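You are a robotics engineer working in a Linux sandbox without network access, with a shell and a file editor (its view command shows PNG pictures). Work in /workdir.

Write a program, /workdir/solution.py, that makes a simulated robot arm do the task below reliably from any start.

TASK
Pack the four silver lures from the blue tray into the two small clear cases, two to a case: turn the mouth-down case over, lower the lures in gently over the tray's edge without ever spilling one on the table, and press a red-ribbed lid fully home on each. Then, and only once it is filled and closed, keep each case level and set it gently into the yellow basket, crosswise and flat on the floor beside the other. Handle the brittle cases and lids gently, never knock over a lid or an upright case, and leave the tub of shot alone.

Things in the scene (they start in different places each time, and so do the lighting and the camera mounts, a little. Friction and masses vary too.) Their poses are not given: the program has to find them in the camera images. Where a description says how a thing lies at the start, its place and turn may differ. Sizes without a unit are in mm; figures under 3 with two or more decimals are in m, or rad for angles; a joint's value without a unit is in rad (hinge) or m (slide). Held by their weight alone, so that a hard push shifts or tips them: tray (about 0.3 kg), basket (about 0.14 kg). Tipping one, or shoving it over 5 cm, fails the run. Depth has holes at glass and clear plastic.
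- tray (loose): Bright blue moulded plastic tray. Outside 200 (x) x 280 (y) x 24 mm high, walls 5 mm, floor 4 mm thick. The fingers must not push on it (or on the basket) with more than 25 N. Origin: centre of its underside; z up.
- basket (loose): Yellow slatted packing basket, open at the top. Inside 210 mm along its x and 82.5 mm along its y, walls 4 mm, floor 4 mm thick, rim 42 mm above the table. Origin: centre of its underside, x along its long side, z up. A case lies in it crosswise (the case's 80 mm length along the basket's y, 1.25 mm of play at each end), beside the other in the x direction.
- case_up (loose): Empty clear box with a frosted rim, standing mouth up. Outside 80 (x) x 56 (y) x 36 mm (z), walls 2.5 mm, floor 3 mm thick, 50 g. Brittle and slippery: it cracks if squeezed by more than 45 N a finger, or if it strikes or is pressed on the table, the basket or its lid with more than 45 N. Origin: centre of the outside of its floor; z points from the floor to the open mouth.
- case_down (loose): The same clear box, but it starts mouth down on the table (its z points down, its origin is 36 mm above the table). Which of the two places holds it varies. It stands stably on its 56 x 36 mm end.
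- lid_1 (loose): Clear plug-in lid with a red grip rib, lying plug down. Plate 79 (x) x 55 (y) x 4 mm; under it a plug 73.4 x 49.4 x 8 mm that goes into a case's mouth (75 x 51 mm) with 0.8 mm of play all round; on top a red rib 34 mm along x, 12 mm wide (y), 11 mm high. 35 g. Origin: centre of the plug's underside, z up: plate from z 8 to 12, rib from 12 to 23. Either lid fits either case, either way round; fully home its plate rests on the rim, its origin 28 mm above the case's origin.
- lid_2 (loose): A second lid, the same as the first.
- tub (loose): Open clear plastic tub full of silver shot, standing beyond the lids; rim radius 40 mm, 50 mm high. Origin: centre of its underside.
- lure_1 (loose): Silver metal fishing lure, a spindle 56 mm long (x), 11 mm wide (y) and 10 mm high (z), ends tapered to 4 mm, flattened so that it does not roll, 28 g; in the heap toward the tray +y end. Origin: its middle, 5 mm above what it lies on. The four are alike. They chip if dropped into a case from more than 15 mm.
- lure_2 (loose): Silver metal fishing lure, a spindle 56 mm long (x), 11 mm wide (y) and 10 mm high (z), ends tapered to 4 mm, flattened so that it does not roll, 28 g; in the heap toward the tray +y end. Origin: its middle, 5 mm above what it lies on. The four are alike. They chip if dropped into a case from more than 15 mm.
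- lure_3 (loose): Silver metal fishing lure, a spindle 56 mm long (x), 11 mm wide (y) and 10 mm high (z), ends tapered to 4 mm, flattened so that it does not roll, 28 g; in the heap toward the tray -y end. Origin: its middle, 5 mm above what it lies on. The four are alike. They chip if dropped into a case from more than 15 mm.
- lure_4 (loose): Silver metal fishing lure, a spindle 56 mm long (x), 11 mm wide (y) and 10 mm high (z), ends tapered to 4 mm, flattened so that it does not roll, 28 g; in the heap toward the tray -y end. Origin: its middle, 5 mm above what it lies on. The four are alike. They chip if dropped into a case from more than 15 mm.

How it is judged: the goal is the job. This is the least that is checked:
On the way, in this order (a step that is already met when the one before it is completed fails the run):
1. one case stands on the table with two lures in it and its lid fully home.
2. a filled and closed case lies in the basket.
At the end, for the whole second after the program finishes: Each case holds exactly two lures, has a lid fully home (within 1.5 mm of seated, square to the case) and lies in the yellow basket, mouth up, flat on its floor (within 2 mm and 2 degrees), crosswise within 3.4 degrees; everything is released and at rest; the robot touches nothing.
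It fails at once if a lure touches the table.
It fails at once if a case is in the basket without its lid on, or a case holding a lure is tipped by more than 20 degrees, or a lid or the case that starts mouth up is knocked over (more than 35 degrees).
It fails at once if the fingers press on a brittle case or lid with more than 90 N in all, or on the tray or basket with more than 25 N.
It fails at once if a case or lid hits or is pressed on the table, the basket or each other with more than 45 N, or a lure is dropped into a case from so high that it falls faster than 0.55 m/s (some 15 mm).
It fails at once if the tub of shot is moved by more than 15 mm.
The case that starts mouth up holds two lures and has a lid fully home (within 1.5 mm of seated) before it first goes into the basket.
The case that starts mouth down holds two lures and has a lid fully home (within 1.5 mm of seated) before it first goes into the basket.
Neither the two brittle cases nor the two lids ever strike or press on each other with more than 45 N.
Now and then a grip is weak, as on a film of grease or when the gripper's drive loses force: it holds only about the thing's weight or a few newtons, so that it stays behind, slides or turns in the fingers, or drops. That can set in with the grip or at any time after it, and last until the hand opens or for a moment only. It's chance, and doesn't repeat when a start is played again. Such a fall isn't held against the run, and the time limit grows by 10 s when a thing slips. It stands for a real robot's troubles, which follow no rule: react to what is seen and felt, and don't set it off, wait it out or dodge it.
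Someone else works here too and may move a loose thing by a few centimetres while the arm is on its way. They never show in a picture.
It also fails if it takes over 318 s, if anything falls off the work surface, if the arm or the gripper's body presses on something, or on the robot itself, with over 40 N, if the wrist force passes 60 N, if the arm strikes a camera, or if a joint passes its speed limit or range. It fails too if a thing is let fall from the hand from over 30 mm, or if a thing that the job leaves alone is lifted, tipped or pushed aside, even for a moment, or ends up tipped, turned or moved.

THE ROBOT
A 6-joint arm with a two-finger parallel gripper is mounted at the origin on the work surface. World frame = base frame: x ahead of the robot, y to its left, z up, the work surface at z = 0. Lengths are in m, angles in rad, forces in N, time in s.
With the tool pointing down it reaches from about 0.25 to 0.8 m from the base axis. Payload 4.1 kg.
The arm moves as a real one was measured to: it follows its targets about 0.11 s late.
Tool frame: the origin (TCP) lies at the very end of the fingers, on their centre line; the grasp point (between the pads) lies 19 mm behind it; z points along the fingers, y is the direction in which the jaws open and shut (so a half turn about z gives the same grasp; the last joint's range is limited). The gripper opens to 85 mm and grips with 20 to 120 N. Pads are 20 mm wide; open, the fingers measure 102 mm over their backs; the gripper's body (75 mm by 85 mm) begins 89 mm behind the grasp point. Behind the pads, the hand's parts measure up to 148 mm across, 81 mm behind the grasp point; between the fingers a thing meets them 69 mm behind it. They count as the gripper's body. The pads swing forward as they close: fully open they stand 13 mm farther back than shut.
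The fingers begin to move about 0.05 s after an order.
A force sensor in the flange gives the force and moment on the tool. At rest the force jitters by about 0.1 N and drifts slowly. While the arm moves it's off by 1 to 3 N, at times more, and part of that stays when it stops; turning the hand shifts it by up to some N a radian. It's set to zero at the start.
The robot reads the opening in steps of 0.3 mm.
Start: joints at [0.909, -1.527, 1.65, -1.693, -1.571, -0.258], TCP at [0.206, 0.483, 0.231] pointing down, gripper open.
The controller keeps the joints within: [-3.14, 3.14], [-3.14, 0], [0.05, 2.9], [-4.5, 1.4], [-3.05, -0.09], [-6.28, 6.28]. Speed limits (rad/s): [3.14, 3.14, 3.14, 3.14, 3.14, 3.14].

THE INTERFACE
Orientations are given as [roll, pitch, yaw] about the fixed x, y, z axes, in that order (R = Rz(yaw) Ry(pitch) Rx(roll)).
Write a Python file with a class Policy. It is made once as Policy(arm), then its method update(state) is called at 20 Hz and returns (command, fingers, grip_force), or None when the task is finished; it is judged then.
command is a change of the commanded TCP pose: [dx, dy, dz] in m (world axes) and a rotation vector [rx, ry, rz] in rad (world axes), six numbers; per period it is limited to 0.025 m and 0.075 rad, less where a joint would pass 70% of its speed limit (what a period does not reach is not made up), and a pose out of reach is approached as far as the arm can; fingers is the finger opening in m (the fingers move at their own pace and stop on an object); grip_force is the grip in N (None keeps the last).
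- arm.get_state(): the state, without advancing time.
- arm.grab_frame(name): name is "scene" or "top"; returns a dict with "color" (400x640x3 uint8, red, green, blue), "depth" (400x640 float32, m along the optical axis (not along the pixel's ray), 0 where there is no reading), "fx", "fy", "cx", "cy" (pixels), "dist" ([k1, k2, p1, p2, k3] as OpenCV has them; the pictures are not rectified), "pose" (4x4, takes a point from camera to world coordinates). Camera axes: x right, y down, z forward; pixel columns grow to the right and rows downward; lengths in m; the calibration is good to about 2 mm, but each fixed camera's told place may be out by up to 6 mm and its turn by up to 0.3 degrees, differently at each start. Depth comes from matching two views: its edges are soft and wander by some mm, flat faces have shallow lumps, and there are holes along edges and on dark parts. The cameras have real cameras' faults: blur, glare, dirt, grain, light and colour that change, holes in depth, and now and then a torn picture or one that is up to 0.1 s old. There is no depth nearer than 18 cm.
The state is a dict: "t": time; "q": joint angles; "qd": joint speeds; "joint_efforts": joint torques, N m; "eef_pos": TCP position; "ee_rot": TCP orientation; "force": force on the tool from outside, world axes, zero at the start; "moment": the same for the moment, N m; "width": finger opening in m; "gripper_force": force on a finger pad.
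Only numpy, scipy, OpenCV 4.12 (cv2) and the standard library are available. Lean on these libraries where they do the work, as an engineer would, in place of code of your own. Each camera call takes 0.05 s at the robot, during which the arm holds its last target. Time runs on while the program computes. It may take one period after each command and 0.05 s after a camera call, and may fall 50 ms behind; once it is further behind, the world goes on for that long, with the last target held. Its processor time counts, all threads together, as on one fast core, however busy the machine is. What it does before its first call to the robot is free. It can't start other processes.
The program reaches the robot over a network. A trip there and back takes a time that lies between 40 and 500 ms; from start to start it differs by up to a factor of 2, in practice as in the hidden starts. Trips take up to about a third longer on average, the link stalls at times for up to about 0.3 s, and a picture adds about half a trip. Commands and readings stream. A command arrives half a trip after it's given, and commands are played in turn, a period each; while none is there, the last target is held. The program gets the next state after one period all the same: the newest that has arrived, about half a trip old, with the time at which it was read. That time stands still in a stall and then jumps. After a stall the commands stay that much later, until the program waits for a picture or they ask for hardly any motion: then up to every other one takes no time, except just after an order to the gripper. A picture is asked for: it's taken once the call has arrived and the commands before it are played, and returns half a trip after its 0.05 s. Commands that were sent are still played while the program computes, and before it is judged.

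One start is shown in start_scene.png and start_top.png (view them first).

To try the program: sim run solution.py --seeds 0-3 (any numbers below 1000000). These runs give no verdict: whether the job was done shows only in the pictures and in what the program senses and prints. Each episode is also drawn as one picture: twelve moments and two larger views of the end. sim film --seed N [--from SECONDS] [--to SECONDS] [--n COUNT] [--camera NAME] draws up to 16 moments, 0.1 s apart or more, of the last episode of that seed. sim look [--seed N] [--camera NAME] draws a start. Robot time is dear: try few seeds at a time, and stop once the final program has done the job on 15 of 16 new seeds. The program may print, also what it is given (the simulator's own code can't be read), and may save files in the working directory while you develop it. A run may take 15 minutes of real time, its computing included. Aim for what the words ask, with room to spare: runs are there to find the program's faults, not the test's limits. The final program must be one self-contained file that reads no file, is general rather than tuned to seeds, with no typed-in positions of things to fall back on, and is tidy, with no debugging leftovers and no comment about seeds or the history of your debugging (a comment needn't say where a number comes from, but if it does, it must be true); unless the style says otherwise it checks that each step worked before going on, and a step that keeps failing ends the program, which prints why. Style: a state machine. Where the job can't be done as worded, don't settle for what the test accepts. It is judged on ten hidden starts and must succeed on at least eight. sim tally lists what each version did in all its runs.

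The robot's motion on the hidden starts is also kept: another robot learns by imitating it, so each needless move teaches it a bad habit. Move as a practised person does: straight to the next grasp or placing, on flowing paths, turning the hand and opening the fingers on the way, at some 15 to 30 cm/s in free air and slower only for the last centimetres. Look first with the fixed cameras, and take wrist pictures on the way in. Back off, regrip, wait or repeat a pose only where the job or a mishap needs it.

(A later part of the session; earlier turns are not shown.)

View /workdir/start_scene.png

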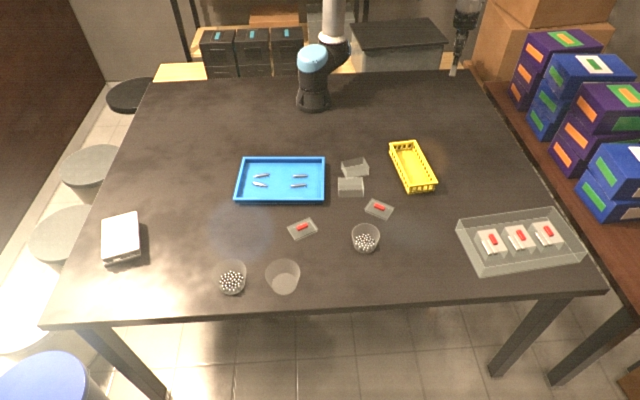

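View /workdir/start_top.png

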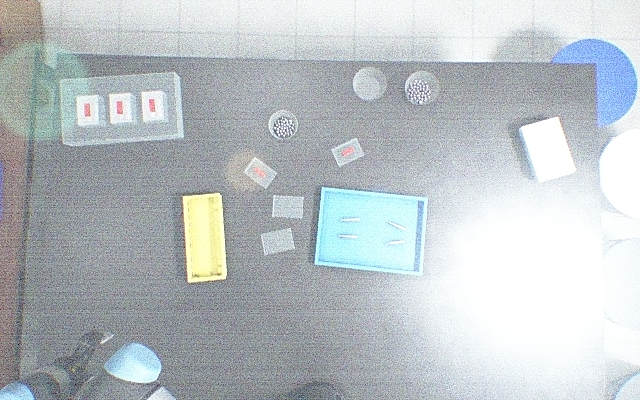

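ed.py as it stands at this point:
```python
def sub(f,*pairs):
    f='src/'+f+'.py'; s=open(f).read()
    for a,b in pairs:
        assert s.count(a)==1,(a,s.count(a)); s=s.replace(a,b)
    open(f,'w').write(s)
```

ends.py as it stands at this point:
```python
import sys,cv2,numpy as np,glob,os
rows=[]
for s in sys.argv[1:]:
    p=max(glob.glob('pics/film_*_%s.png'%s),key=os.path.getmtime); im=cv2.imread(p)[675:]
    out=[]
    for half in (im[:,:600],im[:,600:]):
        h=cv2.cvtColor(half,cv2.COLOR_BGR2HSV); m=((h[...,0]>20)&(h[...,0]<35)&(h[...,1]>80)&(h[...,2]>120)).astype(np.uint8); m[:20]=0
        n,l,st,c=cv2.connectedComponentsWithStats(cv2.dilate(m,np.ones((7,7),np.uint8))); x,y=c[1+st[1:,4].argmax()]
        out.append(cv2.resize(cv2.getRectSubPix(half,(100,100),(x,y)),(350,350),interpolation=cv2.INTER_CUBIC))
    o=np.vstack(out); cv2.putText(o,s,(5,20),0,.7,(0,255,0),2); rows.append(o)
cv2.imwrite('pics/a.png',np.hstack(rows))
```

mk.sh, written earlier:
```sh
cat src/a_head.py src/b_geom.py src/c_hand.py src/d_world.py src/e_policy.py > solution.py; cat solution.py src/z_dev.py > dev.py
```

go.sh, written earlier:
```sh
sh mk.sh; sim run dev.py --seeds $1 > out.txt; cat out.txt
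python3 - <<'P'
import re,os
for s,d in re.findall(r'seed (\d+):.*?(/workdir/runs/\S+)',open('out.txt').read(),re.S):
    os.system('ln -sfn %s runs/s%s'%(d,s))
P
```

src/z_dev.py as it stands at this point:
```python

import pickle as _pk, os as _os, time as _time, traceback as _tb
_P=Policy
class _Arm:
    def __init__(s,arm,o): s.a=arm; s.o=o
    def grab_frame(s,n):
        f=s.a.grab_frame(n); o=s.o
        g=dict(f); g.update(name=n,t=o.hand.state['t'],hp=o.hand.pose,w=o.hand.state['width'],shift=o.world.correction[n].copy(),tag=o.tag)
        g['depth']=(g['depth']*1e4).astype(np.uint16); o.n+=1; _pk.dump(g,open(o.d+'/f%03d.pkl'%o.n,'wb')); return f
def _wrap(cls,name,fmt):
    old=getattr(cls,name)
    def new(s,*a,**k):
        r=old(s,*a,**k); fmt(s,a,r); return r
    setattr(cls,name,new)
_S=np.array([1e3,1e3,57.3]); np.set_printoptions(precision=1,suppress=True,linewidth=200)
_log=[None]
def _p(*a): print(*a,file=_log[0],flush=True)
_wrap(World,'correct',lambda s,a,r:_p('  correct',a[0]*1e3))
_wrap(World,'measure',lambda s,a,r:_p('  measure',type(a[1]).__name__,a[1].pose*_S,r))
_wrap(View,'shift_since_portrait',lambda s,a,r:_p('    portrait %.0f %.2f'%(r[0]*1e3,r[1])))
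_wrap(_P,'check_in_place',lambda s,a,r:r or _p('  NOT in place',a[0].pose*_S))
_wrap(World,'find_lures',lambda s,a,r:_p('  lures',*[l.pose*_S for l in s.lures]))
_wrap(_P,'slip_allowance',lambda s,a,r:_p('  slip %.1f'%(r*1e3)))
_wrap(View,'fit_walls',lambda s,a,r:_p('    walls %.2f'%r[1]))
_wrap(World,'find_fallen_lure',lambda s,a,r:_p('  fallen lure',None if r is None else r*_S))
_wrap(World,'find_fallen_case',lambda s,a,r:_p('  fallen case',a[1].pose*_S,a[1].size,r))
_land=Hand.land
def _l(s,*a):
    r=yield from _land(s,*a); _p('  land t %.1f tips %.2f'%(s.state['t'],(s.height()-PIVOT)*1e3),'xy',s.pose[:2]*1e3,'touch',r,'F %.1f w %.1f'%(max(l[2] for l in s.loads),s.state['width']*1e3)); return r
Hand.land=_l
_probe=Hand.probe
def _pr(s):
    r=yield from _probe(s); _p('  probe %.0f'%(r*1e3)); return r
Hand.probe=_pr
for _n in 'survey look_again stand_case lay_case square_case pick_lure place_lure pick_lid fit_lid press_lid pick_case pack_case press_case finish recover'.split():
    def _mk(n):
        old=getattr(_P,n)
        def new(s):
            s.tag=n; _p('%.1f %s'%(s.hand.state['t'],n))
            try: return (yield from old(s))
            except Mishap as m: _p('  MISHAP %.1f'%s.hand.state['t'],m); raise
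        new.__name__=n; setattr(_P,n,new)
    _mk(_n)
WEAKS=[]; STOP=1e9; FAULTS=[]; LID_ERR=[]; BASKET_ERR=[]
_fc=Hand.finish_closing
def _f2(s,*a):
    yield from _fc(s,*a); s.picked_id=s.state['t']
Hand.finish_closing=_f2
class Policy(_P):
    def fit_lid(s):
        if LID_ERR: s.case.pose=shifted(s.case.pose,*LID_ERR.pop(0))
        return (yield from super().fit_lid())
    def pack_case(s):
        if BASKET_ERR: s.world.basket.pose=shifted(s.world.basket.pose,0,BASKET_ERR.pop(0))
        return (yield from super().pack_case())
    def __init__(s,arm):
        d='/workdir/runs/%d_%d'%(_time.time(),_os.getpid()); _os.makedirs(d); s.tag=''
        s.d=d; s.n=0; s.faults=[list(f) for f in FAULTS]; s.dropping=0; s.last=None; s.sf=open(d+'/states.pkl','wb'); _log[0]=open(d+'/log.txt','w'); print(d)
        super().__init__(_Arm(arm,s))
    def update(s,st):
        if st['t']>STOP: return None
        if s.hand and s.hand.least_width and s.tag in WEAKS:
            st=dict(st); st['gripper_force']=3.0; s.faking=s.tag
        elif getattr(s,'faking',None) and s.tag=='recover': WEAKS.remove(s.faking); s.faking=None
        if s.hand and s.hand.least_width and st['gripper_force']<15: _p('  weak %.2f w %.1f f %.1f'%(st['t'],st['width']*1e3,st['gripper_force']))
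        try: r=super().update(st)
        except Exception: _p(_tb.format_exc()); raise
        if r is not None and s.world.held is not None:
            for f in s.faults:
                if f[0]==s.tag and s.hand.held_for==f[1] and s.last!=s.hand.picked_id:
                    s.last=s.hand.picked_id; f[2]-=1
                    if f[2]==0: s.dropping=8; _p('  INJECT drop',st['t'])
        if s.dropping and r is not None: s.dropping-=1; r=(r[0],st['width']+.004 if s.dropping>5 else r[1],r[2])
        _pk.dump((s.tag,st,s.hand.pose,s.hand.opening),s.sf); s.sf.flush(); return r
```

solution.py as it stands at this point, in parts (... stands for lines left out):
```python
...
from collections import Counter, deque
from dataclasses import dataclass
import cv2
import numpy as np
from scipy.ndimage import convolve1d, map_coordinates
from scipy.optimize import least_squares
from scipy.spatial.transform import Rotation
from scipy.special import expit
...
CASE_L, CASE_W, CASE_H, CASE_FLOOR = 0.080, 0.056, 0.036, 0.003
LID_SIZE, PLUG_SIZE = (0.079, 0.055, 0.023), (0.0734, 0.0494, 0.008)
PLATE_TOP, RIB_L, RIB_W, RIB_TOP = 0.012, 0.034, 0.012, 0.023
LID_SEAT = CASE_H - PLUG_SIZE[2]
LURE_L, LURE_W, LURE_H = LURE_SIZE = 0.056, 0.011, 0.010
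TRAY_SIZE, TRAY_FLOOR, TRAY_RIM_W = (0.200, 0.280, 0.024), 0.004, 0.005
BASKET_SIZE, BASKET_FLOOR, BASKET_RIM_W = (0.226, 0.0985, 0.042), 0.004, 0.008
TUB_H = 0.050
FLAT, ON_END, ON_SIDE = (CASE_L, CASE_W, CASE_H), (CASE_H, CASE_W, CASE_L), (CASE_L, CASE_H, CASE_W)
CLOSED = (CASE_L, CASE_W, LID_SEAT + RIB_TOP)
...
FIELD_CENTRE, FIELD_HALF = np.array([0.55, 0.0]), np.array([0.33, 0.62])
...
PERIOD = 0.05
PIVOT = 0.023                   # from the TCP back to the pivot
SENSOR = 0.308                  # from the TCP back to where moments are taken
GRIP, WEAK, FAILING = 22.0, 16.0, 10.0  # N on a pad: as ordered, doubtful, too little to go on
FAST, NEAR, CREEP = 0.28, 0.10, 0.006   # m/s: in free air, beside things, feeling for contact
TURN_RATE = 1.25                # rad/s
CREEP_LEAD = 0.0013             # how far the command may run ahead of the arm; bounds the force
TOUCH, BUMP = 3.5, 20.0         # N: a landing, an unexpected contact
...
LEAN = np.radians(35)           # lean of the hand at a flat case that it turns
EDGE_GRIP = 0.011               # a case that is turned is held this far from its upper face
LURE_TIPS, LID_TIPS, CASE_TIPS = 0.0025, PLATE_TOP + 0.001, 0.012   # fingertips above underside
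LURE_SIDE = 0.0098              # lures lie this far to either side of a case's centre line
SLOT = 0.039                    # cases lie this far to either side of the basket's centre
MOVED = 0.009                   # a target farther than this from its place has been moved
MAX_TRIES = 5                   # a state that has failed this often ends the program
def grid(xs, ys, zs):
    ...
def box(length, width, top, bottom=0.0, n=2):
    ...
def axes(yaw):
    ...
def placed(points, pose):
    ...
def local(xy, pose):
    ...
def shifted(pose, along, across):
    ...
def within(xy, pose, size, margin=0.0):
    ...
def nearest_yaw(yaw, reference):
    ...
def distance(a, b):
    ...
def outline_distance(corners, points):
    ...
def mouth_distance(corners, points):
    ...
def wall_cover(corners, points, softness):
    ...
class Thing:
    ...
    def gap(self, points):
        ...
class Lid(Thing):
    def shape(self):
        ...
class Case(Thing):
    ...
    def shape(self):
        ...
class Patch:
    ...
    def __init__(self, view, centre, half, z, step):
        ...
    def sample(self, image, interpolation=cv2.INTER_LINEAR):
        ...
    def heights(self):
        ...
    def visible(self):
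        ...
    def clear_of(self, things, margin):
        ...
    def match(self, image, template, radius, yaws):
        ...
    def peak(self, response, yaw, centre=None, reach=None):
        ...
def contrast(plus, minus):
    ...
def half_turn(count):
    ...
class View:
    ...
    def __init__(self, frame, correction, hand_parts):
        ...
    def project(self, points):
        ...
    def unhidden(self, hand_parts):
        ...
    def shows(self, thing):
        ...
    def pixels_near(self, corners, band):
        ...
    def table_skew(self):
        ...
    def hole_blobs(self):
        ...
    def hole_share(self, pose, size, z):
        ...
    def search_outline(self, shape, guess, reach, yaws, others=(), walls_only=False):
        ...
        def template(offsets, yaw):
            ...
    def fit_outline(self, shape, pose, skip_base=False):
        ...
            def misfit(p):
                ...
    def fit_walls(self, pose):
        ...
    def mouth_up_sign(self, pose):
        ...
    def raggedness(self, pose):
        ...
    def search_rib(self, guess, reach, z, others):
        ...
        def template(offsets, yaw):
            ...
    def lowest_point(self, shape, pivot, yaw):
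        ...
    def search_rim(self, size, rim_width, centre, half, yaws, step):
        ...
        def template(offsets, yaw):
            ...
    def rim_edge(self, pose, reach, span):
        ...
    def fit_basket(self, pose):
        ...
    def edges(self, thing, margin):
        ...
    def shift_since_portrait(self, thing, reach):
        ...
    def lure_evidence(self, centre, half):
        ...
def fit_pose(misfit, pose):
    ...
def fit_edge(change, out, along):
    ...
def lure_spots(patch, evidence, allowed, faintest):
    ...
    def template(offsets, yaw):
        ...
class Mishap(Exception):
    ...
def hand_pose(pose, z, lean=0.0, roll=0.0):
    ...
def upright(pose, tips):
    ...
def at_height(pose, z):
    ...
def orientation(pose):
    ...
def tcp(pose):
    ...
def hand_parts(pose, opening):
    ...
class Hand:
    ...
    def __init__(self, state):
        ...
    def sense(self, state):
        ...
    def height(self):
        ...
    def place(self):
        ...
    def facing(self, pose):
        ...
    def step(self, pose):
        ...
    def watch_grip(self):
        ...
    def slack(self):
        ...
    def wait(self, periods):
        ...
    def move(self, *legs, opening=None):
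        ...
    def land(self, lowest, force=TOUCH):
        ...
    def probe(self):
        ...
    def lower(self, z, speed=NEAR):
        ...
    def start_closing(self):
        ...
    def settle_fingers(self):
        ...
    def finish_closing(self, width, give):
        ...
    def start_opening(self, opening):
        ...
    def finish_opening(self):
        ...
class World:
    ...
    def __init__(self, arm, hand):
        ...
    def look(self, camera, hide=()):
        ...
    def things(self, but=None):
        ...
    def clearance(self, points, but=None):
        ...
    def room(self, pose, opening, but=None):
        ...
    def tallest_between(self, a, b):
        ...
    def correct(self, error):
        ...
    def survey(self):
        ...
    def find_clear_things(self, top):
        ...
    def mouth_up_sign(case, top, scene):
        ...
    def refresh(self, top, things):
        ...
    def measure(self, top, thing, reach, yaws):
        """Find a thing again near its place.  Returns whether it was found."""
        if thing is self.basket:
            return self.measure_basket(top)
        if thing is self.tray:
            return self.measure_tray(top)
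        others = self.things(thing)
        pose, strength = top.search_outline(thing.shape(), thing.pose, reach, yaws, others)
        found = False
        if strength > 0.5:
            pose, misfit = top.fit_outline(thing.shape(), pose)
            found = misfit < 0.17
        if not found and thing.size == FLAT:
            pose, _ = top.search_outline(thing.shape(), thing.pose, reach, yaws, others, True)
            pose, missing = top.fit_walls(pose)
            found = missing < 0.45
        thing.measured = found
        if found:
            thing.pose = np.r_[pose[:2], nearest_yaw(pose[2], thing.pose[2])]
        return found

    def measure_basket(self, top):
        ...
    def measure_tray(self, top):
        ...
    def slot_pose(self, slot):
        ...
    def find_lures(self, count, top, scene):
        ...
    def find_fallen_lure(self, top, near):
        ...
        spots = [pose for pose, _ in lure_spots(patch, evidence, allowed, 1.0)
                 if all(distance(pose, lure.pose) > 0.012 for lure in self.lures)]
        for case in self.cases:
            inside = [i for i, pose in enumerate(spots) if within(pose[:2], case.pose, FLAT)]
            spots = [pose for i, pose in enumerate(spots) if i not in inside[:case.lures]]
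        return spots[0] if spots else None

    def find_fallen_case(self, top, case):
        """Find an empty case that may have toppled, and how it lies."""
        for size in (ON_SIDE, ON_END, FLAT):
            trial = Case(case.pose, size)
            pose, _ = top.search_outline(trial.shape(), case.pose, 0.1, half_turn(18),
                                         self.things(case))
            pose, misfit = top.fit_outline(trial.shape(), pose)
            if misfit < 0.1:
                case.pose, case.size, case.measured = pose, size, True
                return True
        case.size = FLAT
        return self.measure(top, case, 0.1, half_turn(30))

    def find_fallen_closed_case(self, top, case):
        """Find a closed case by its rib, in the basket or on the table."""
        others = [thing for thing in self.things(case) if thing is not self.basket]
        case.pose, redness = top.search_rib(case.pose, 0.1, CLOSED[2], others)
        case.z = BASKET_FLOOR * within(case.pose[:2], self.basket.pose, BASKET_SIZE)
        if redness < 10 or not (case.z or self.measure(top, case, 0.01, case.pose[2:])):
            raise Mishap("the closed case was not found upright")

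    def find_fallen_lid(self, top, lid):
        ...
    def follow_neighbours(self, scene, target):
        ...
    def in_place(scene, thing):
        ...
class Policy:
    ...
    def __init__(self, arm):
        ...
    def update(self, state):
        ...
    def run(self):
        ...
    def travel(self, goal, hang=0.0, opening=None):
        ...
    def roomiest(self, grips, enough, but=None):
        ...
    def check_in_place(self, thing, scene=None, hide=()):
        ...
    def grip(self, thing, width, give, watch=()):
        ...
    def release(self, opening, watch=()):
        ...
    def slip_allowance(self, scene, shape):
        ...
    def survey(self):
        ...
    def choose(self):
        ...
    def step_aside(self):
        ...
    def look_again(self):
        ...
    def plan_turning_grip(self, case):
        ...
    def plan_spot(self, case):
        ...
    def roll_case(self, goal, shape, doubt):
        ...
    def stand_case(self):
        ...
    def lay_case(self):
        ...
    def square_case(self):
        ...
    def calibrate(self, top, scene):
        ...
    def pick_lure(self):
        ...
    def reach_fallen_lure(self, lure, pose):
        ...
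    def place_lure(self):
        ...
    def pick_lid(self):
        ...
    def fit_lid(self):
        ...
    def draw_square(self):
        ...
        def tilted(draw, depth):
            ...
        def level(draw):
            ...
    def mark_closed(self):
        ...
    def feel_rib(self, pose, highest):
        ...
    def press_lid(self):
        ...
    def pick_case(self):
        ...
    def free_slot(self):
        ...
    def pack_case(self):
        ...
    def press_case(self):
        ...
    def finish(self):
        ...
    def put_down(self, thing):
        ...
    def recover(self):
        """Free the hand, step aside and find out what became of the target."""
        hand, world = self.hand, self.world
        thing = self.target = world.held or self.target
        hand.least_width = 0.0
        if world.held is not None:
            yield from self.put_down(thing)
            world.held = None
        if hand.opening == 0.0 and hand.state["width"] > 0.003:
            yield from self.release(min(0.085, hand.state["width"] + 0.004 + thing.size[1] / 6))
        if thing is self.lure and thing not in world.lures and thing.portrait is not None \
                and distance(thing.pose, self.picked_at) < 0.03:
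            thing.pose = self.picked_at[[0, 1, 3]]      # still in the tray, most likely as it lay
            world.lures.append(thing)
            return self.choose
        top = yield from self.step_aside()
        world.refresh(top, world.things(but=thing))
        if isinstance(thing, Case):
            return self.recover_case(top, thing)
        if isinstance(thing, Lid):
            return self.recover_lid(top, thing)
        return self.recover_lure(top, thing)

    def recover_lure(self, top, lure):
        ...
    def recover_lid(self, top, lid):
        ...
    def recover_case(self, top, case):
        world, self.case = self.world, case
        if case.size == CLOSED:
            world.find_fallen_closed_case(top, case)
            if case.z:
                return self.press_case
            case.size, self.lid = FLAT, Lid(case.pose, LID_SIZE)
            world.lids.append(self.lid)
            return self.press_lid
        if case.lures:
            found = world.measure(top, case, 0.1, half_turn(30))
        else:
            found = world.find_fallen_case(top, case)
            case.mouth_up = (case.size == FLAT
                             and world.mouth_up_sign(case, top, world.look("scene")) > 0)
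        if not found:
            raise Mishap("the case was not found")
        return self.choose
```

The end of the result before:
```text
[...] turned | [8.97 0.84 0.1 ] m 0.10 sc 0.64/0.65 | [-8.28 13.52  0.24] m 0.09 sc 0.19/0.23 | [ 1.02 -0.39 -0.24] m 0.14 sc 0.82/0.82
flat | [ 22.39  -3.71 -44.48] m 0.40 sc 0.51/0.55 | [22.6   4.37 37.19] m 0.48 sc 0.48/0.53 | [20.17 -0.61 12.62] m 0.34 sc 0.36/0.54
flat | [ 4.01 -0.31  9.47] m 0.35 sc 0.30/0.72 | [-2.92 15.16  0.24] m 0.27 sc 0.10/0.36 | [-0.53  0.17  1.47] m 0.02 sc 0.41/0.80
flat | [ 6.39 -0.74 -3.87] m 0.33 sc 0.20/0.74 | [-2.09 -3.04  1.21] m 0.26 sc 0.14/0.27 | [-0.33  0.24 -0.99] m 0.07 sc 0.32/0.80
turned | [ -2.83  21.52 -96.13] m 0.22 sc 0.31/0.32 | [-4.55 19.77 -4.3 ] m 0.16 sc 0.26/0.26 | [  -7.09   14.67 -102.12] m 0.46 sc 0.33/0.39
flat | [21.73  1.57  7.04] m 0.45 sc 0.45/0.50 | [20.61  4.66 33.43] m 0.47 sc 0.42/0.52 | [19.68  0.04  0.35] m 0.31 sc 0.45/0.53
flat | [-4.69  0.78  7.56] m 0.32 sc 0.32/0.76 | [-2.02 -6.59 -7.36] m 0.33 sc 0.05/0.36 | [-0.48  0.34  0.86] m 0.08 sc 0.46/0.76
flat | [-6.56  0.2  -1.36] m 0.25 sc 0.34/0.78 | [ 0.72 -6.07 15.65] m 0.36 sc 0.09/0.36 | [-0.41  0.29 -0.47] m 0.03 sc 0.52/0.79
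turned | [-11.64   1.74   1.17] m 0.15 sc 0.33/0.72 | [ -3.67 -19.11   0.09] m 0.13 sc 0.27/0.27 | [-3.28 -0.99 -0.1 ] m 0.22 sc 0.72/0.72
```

```bash
cd /workdir; python3 - <<'E'
from ed import sub
import re
s=open('src/d_world.py').read()
a=s.index("    def find_fallen_case"); b=s.index("    def find_fallen_closed_case")
s=s[:a]+'''    def find_fallen_case(self, top, scene, case):
        """Find an empty case that may have toppled.  Of the ways of lying that fit from above,
        the one that fits best from the side is taken."""
        fits = []
        for size in (ON_SIDE, ON_END):
            trial = Case(case.pose, size)
            pose, _ = top.search_outline(trial.shape(), case.pose, 0.1, half_turn(18),
                                         self.things(case))
            trial.pose, misfit = top.fit_outline(trial.shape(), pose, skip_base=True)
            if misfit < 0.13:
                fits.append(trial)
        case.size = FLAT
        if self.measure(top, case, 0.1, half_turn(30)):
            fits.append(case)
        if not fits:
            return False
        best = max(fits, key=lambda fit: scene.search_outline(fit.shape(), fit.pose, 0.01,
                                                              fit.pose[2:])[1])
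        case.pose, case.size, case.measured = best.pose, best.size, True
        case.mouth_up = case.size == FLAT and self.mouth_up_sign(case, top, scene) > 0
        return True

'''+s[b:]
open('src/d_world.py','w').write(s)
sub('d_world',("found = missing < 0.45","found = missing < 0.4"))
sub('e_policy',("""            found = world.find_fallen_case(top, case)
            case.mouth_up = (case.size == FLAT
                             and world.mouth_up_sign(case, top, world.look("scene")) > 0)
""","""            found = world.find_fallen_case(top, world.look("scene"), case)
"""),
("""        thing = self.target = world.held or self.target
""","""        sought = self.target
        thing = self.target = world.held or sought
"""),
("""            world.lures.append(thing)
            return self.choose
        top =""","""            world.lures.append(thing)
            if sought is thing or sought.measured:
                return self.choose
            thing = self.target = sought                # the case that it was meant for is missing
        top ="""))
sub('z_dev',("_p('  fallen case',a[1].pose*_S,a[1].size,r)","_p('  fallen case',a[2].pose*_S,a[2].size,a[2].mouth_up,r)"))
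E
sh mk.sh; python3 -m pyflakes solution.py; awk 'length>100{print FILENAME":"NR}' solution.py
cp solution.py /tmp/s.py
for p in "29|WEAKS=['lay_case']; STOP=45" "26|FAULTS=[('lay_case',18,1)]; STOP=50" "25|FAULTS=[('stand_case',34,1)]; STOP=50"; do s=${p%%|*}; cat solution.py src/z_dev.py > dev$s.py; echo "${p#*|}" >> dev$s.py; (sim run dev$s.py --seeds $s > out$s.txt) & sleep 2; done; wait
for s in 29 26 25; do grep -v -e drawn -e printed out$s.txt; ln -sfn $(grep -o '/workdir/runs/.*' out$s.txt) runs/s$s; grep -v -e weak -e 'measure [LT]' -e portrait runs/s$s/log.txt | cut -c1-130; done
```

```text
seed 29: ran (46.36 s, 0.44 s of it while the program computed)
  peaks (forces smoothed over 0.04 s; joint_speed as a share of its limit): {'wrist_N': 17.14, 'joint_speed': 0.49}
    /workdir/runs/1799223928_28972
    12.4 s, lay_case: the grip is weak
1 run
0.0 survey
  lures [ 546. -402.   60.] [ 506. -374.   60.] [ 586. -276.   80.] [ 552. -256.   60.]
  correct [ 2.7 -0.9]
0.5 stand_case
  measure Case [489.6 -38.   93.7] True
  slip 0.0
  land t 9.7 tips 17.03 xy [ 415.  -173.1] touch True F 24.4 w 55.0
  correct [-0. -0.]
10.0 lay_case
12.4 recover
  land t 13.9 tips 17.18 xy [ 420. -160.] touch False F -0.8 w 55.0
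  measure Case [489.6 -38.   93.7] True
    walls 0.44
  measure Case [ 420.  -160.    69.2] False
  fallen case [ 418.3 -168.9   69.7] (0.036, 0.056, 0.08) False True
15.9 lay_case
  slip 2.0
  land t 24.1 tips 2.13 xy [ 420. -160.] touch True F 23.8 w 55.0
24.4 pick_lure
    walls 0.13
  measure Case [ 423.  -161.4   69.2] True
  correct [-3.   1.4]
  measure Case [486.5 -36.6  93.6] True
27.4 place_lure
  land t 34.1 tips 6.63 xy [496.3 -36. ] touch False F 0.5 w 9.5
34.2 pick_lure
  measure Case [486.5 -36.6  93.6] True
37.0 place_lure
  land t 41.7 tips 6.63 xy [476.7 -37.3] touch False F 0.6 w 8.7
41.9 pick_lure
    walls 0.13
  measure Case [ 420.  -160.    69.2] True
44.7 place_lure
seed 26: ran (51.38 s, 0.29 s of it while the program computed)
  peaks (forces smoothed over 0.04 s; joint_speed as a share of its limit): {'wrist_N': 10.48, 'joint_speed': 0.41}
    /workdir/runs/1799223930_28981
    16.1 s, lay_case: the case did not land flat
1 run
0.0 survey
  lures [ 515. -172.   80.] [ 531. -296.   90.] [ 489. -296.  100.] [ 471. -170.  100.]
  correct [2.7 0.9]
0.4 stand_case
  measure Case [447.7 -12.2  84.4] True
  slip 0.0
  land t 8.9 tips 18.89 xy [604.  166.6] touch True F 11.7 w 55.0
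  correct [-0.3 -1.9]
9.2 lay_case
  INJECT drop 12.4083
  slip 39.0
  land t 15.8 tips 32.14 xy [600. 180.] touch True F 4.4 w 54.5
  MISHAP 16.1 the case did not land flat
16.1 recover
    walls 0.11
  measure Case [590.6 196.2 110.5] True
  fallen case [590.6 196.2 110.5] (0.08, 0.056, 0.036) True True
17.7 square_case
21.0 pick_lure
    walls 0.12
  measure Case [587.  194.7 110.7] True
  correct [3.7 1.4]
    walls 0.12
  measure Case [590.7 196.  110.7] True
24.9 place_lure
  land t 32.6 tips 10.39 xy [599.8 199.5] touch True F 10.7 w 8.0
32.8 pick_lure
    walls 0.12
  measure Case [590.7 196.1 110.7] True
36.2 place_lure
  land t 41.3 tips 6.57 xy [581.5 192.6] touch False F 0.4 w 8.7
41.5 pick_lure
  measure Case [451.1 -12.8  84.3] True
44.9 place_lure
  land t 48.6 tips 6.59 xy [460.8 -13.7] touch False F 0.1 w 8.7
48.7 pick_lure
seed 25: ran (51.38 s, 0.22 s of it while the program computed)
  peaks (forces smoothed over 0.04 s; joint_speed as a share of its limit): {'wrist_N': 14.17, 'joint_speed': 0.41}
    /workdir/runs/1799223932_28990
    43.2 s, place_lure: the grip is weak
    48.9 s, place_lure: it slipped from the fingers
    49.6 s: the target seems to have been moved
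1 run
0.0 survey
  lures [ 577. -257.   90.] [ 535. -265.   90.] [ 505. -131.  100.] [ 549. -131.  110.]
  correct [1.8 0. ]
0.4 stand_case
  measure Case [540.1 215.6  98.2] True
  INJECT drop 5.65
  slip 33.3
  land t 6.7 tips 41.12 xy [422.8   6.3] touch True F 16.2 w 55.8
7.0 lay_case
  slip 2.0
  land t 13.5 tips 6.98 xy [420.  20.] touch True F 16.7 w 55.3
13.8 pick_lure
    walls 0.15
  measure Case [417.5  18.4 101.6] True
  correct [2.5 1.6]
  measure Case [542.6 217.2  98.2] True
17.0 place_lure
  land t 24.1 tips 8.70 xy [552.3 218.6] touch True F 13.8 w 8.2
24.2 pick_lure
  measure Case [542.6 217.2  98.3] True
27.4 place_lure
  land t 32.4 tips 6.57 xy [532.9 215.8] touch False F 1.3 w 8.7
32.6 pick_lure
    walls 0.15
  measure Case [420.   20.1 101.5] True
35.7 place_lure
  land t 39.7 tips 6.67 xy [429.6  22. ] touch False F 1.1 w 8.7
39.9 pick_lure
  measure Case [542.6 217.2  98.2] True
    walls 0.16
  measure Case [420.   20.  101.6] True
43.0 place_lure
43.2 recover
  land t 46.0 tips 6.62 xy [ 539.3 -263.4] touch False F 1.9 w 10.3
46.2 pick_lure
  measure Case [542.6 217.2  98.2] True
    walls 0.16
  measure Case [420.   20.  101.7] True
48.2 place_lure
  MISHAP 48.9 it slipped from the fingers
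48.9 recover
49.1 pick_lure
  NOT in place [ 539.3 -263.4   90. ]
49.6 look_again
```

```bash
cd /workdir; rm -f dev2?.py out2?.txt; sh go.sh 29 "WEAKS=['pack_case','fit_lid']" | grep -v -e drawn -e printed; sed -n '/pick_lid/,$p' runs/s29/log.txt | grep -v -e weak -e portrait | cut -c1-130
```

```text
seed 29: ran (104.25 s, 0.38 s of it while the program computed)
  peaks (forces smoothed over 0.04 s; joint_speed as a share of its limit): {'wrist_N': 20.48, 'joint_speed': 0.44}
    /workdir/runs/1799224023_1180
    29.1 s, place_lure: the grip is weak
    53.2 s, fit_lid: the grip is weak
    66.1 s, pack_case: the grip is weak
    Done: both cases are filled, closed and in the basket.
1 run
50.2 pick_lid
53.0 fit_lid
53.2 recover
  land t 54.4 tips 13.16 xy [585.1  15.2] touch False F 2.9 w 10.0
  measure Case [486.4 -36.8  93.6] True
  measure Lid [624.8 200.1 120.6] True
  measure Thing [430.9 403.8  -1.7] True
  measure Lid [584.4  15.2  98.6] True
56.3 pick_lid
59.1 fit_lid
  land t 63.0 tips 47.12 xy [486.4 -36.8] touch False F 0.6 w 10.0
  land t 64.4 tips 41.22 xy [486.4 -36.8] touch True F 11.5 w 10.0
64.9 pick_case
  measure Thing [428.  404.   -1.7] True
65.9 pack_case
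66.1 recover
  land t 67.5 tips 12.29 xy [486.4 -36.8] touch True F 5.5 w 54.7
    walls 0.12
  measure Case [ 420.5 -158.6   69.5] True
  measure Lid [624.8 200.1 120.6] True
  measure Thing [431.  403.8  -1.7] True
  measure Case [486.  -36.6  93.9] True
69.4 press_lid
  land t 74.0 tips 50.57 xy [486.  -36.6] touch True F 13.8 w -0.0
74.0 pick_case
  measure Thing [431.1 403.8  -1.7] True
76.3 pack_case
  slip 0.0
  land t 80.9 tips 52.08 xy [470.1 402.7] touch False F -0.8 w 54.7
  land t 83.2 tips 16.36 xy [470.1 402.7] touch True F 7.8 w 54.7
    walls 0.12
  measure Case [ 420.5 -158.6   69.5] True
  measure Lid [624.8 200.1 120.6] True
83.4 pick_lid
    walls 0.12
  measure Case [ 420.5 -158.6   69.5] True
86.5 fit_lid
  land t 91.1 tips 47.11 xy [ 420.5 -158.6] touch False F 0.7 w 10.0
  land t 92.4 tips 41.23 xy [ 420.5 -158.6] touch True F 13.1 w 10.0
93.0 pick_case
  measure Thing [431.2 403.7  -1.7] True
94.0 pack_case
  slip 0.0
  land t 99.3 tips 52.19 xy [392.2 404.9] touch False F -0.3 w 54.7
  land t 101.5 tips 16.31 xy [392.2 404.9] touch True F 8.3 w 54.7
101.7 finish
```

```bash
cd /workdir; md5sum solution.py; sim run solution.py --seeds 30-33 | grep -v -e drawn -e printed; python3 ends.py 30 31 32 33
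```

View /workdir/pics/a.png

```text
dc937c24bd4ec1c0d753144ec43948aa  solution.py
seed 30: ran (93.13 s, 0.14 s of it while the program computed)
  peaks (forces smoothed over 0.04 s; joint_speed as a share of its limit): {'wrist_N': 13.65, 'joint_speed': 0.4}
    Done: both cases are filled, closed and in the basket.
seed 31: ran (93.28 s, 0.24 s of it while the program computed)
  peaks (forces smoothed over 0.04 s; joint_speed as a share of its limit): {'wrist_N': 9.08, 'joint_speed': 0.42}; upsets: ['case_up was moved 18 mm at 1.7 s']
    44.8 s, place_lure: the grip is weak
    54.6 s, fit_lid: the grip is weak
    Done: both cases are filled, closed and in the basket.
seed 32: ran (83.88 s, 0.12 s of it while the program computed)
  peaks (forces smoothed over 0.04 s; joint_speed as a share of its limit): {'wrist_N': 16.94, 'joint_speed': 0.4}
    Done: both cases are filled, closed and in the basket.
seed 33: ran (87.55 s, 0.15 s of it while the program computed)
  peaks (forces smoothed over 0.04 s; joint_speed as a share of its limit): {'wrist_N': 14.32, 'joint_speed': 0.43}; upsets: ['case_up was moved 18 mm at 1.8 s']
    Done: both cases are filled, closed and in the basket.
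4 run
```

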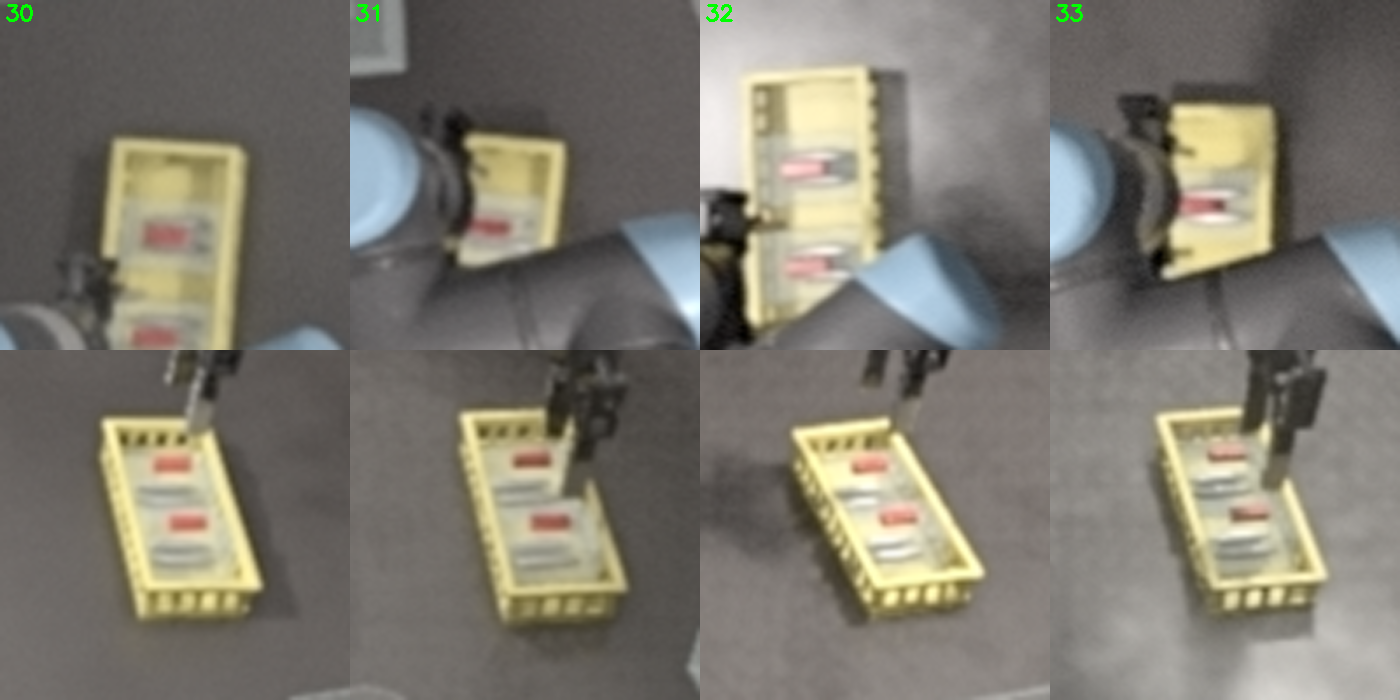

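```bash
cd /workdir; sim run solution.py --seeds 34-37 | grep -v -e drawn -e printed; python3 ends.py 34 35 36 37
```

View /workdir/pics/a.png

```text
seed 34: ran (93.6 s, 0.12 s of it while the program computed)
  peaks (forces smoothed over 0.04 s; joint_speed as a share of its limit): {'wrist_N': 18.53, 'joint_speed': 0.4}
    Done: both cases are filled, closed and in the basket.
seed 35: ran (86.5 s, 0.11 s of it while the program computed)
  peaks (forces smoothed over 0.04 s; joint_speed as a share of its limit): {'wrist_N': 12.54, 'joint_speed': 0.45}; upsets: ['case_up was moved 22 mm at 1.4 s']
    Done: both cases are filled, closed and in the basket.
seed 36: ran (87.56 s, 0.23 s of it while the program computed)
  peaks (forces smoothed over 0.04 s; joint_speed as a share of its limit): {'wrist_N': 18.09, 'joint_speed': 0.43}
    Done: both cases are filled, closed and in the basket.
seed 37: ran (98.74 s, 0.46 s of it while the program computed)
  peaks (forces smoothed over 0.04 s; joint_speed as a share of its limit): {'wrist_N': 21.71, 'joint_speed': 0.43}
    19.3 s, pick_lure: the turned case is not where it was set down
    Done: both cases are filled, closed and in the basket.
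4 run
```

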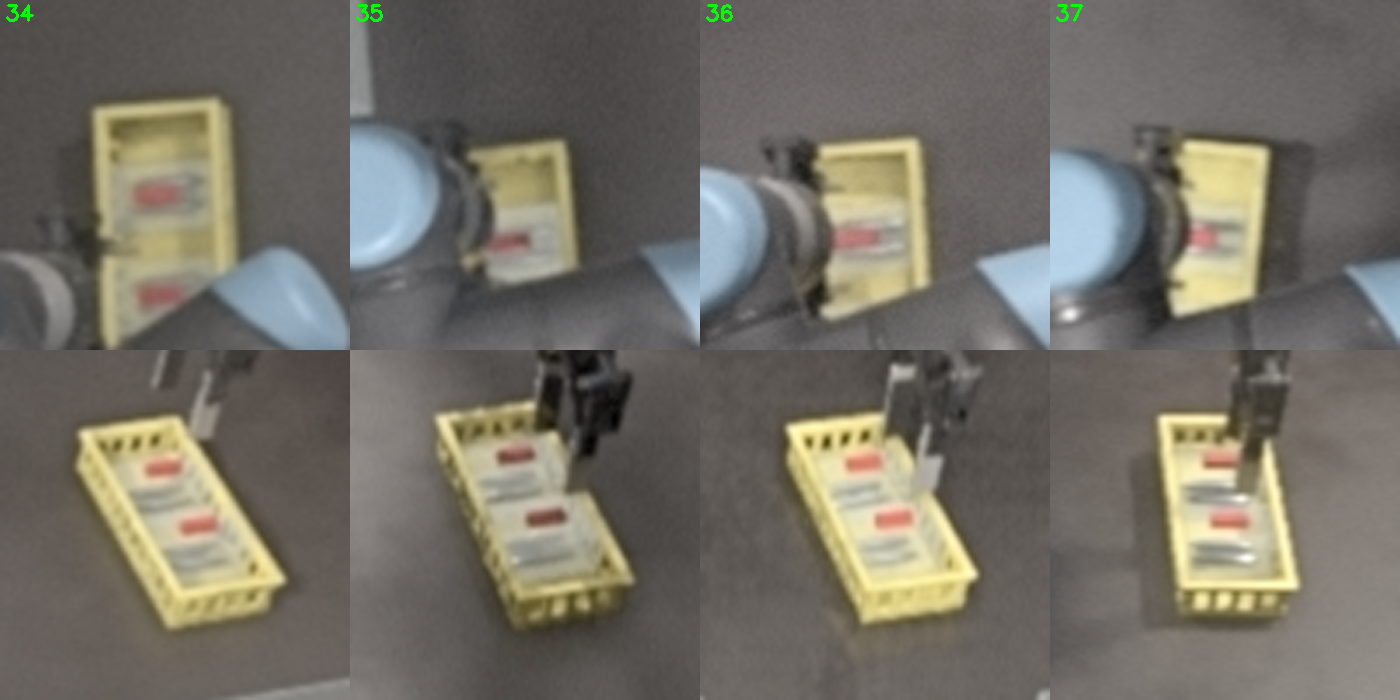

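```bash
cd /workdir; sim film --seed 37 --from 15 --to 26 --n 12 --camera top; cp $(ls -t pics/part_*_37.png|head -1) pics/b.png
```

View /workdir/pics/b.png

```text
picture: /workdir/pics/part_2_37.png
```

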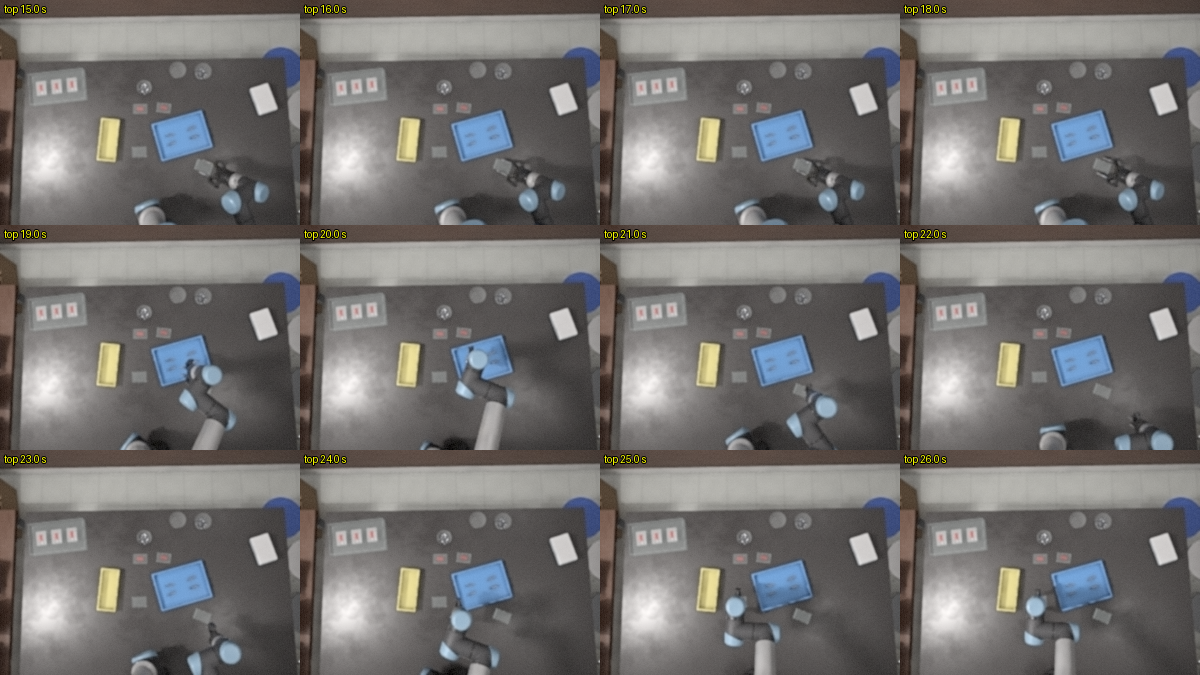

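```bash
cd /workdir; sim run solution.py --seeds 38-41 | grep -v -e drawn -e printed; python3 ends.py 38 39 40 41
```

View /workdir/pics/a.png

```text
seed 38: ran (94.76 s, 0.17 s of it while the program computed)
  peaks (forces smoothed over 0.04 s; joint_speed as a share of its limit): {'wrist_N': 21.52, 'joint_speed': 0.42}; upsets: ['case_up was moved 34 mm at 1.5 s']
    Done: both cases are filled, closed and in the basket.
seed 39: ran (89.84 s, 0.2 s of it while the program computed)
  peaks (forces smoothed over 0.04 s; joint_speed as a share of its limit): {'wrist_N': 18.37, 'joint_speed': 0.4}
    Done: both cases are filled, closed and in the basket.
seed 40: ran (96.47 s, 0.18 s of it while the program computed)
  peaks (forces smoothed over 0.04 s; joint_speed as a share of its limit): {'wrist_N': 12.41, 'joint_speed': 0.45}
    Done: both cases are filled, closed and in the basket.
seed 41: ran (83.66 s, 0.12 s of it while the program computed)
  peaks (forces smoothed over 0.04 s; joint_speed as a share of its limit): {'wrist_N': 10.93, 'joint_speed': 0.4}; upsets: ['case_up was moved 15 mm at 1.8 s']
    Done: both cases are filled, closed and in the basket.
4 run
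```

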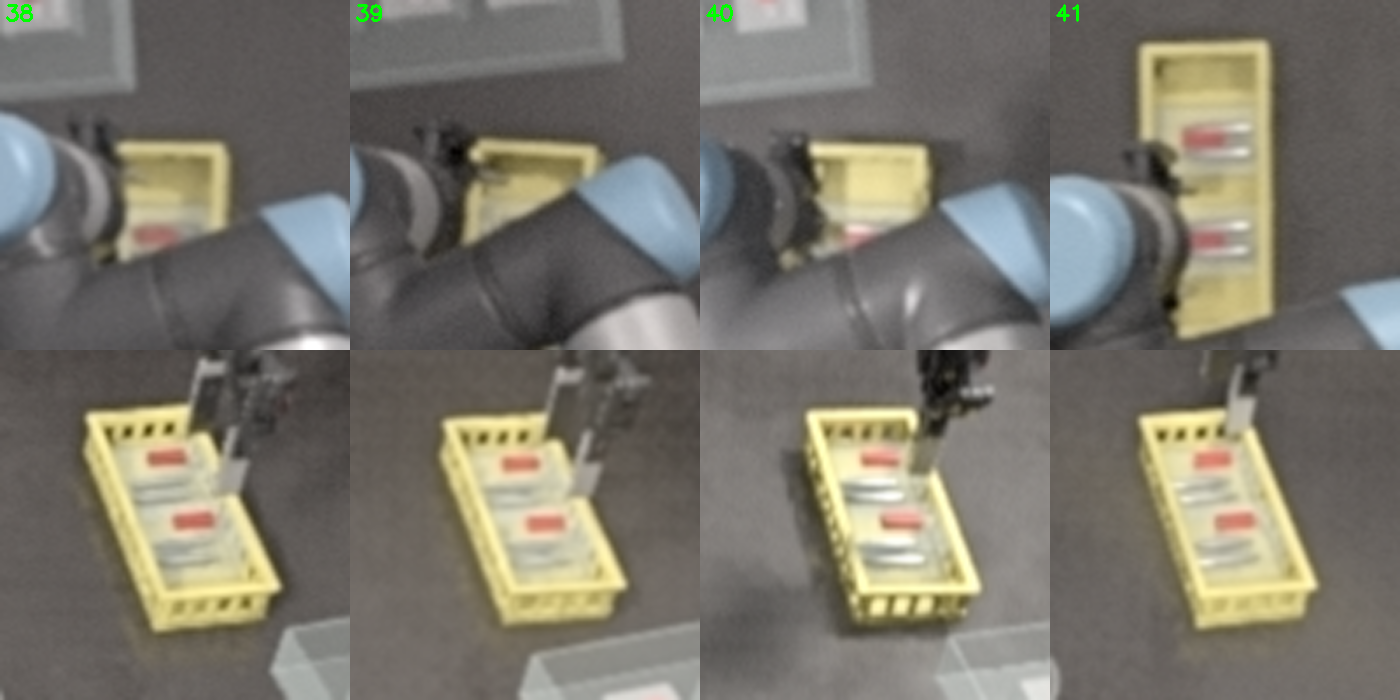

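```bash
cd /workdir; sim run solution.py --seeds 42-45 | grep -v -e drawn -e printed; python3 ends.py 42 43 44 45; md5sum solution.py; sim tally | tail -14; grep -n -i -e seed -e debug -e 'open(' solution.py
```

View /workdir/pics/a.png

```text
seed 42: ran (83.75 s, 0.15 s of it while the program computed)
  peaks (forces smoothed over 0.04 s; joint_speed as a share of its limit): {'wrist_N': 17.62, 'joint_speed': 0.42}
    Done: both cases are filled, closed and in the basket.
seed 43: ran (106.09 s, 0.33 s of it while the program computed)
  peaks (forces smoothed over 0.04 s; joint_speed as a share of its limit): {'wrist_N': 11.19, 'joint_speed': 0.43}
    4.7 s, stand_case: the grip is weak
    65.2 s, fit_lid: the grip is weak
    Done: both cases are filled, closed and in the basket.
seed 44: ran (106.3 s, 0.75 s of it while the program computed)
  peaks (forces smoothed over 0.04 s; joint_speed as a share of its limit): {'wrist_N': 14.66, 'joint_speed': 0.48}
    12.2 s, lay_case: the grip is weak
    22.3 s, lay_case: the grip is weak
    Done: both cases are filled, closed and in the basket.
seed 45: ran (93.09 s, 0.13 s of it while the program computed)
  peaks (forces smoothed over 0.04 s; joint_speed as a share of its limit): {'wrist_N': 19.15, 'joint_speed': 0.4}
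    Done: both cases are filled, closed and in the basket.
4 run
dc937c24bd4ec1c0d753144ec43948aa  solution.py
versions 1-9: 27 runs
version 10, dev.py: 1 runs, on seeds 8; peak wrist force 12 N, highest fall 33 mm, largest shift of a thing to be left alone 0 mm
version 11, dev.py: 2 runs, on seeds 9-10; peak wrist force 14 N, highest fall 20 mm, largest shift of a thing to be left alone 0 mm
version 12, dev.py: 4 runs, on seeds 10-13; peak wrist force 17 N, highest fall 20 mm, largest shift of a thing to be left alone 0 mm
version 13, dev.py: 4 runs, on seeds 14-17; peak wrist force 17 N, highest fall 0 mm, largest shift of a thing to be left alone 0 mm
version 14, solution.py: 12 runs, on seeds 18-29; peak wrist force 23 N, highest fall 32 mm, largest shift of a thing to be left alone 0 mm
version 15, dev.py: 1 runs, on seeds 21; peak wrist force 13 N, highest fall 0 mm, largest shift of a thing to be left alone 0 mm
version 16, dev.py: 1 runs, on seeds 29; peak wrist force 19 N, highest fall 0 mm, largest shift of a thing to be left alone 0 mm
version 17, dev29.py: 1 runs, on seeds 29; peak wrist force 17 N, highest fall 0 mm, largest shift of a thing to be left alone 0 mm
version 18, dev26.py: 1 runs, on seeds 26; peak wrist force 10 N, highest fall 8 mm, largest shift of a thing to be left alone 0 mm
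version 19, dev25.py: 1 runs, on seeds 25; peak wrist force 14 N, highest fall 30 mm, largest shift of a thing to be left alone 0 mm
version 20, dev.py: 1 runs, on seeds 29; peak wrist force 20 N, highest fall 0 mm, largest shift of a thing to be left alone 0 mm
version 21, solution.py as it stands: 16 runs, on seeds 30-45; peak wrist force 22 N, highest fall 0 mm, largest shift of a thing to be left alone 0 mm
```

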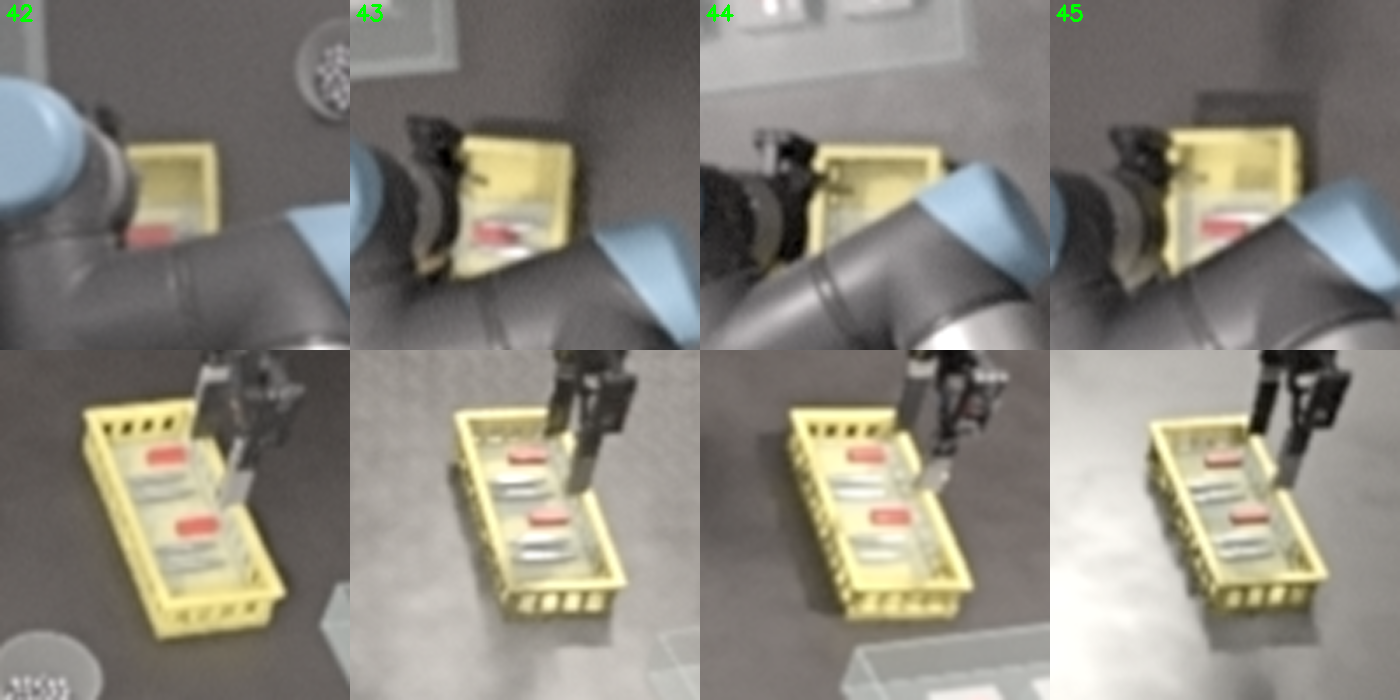

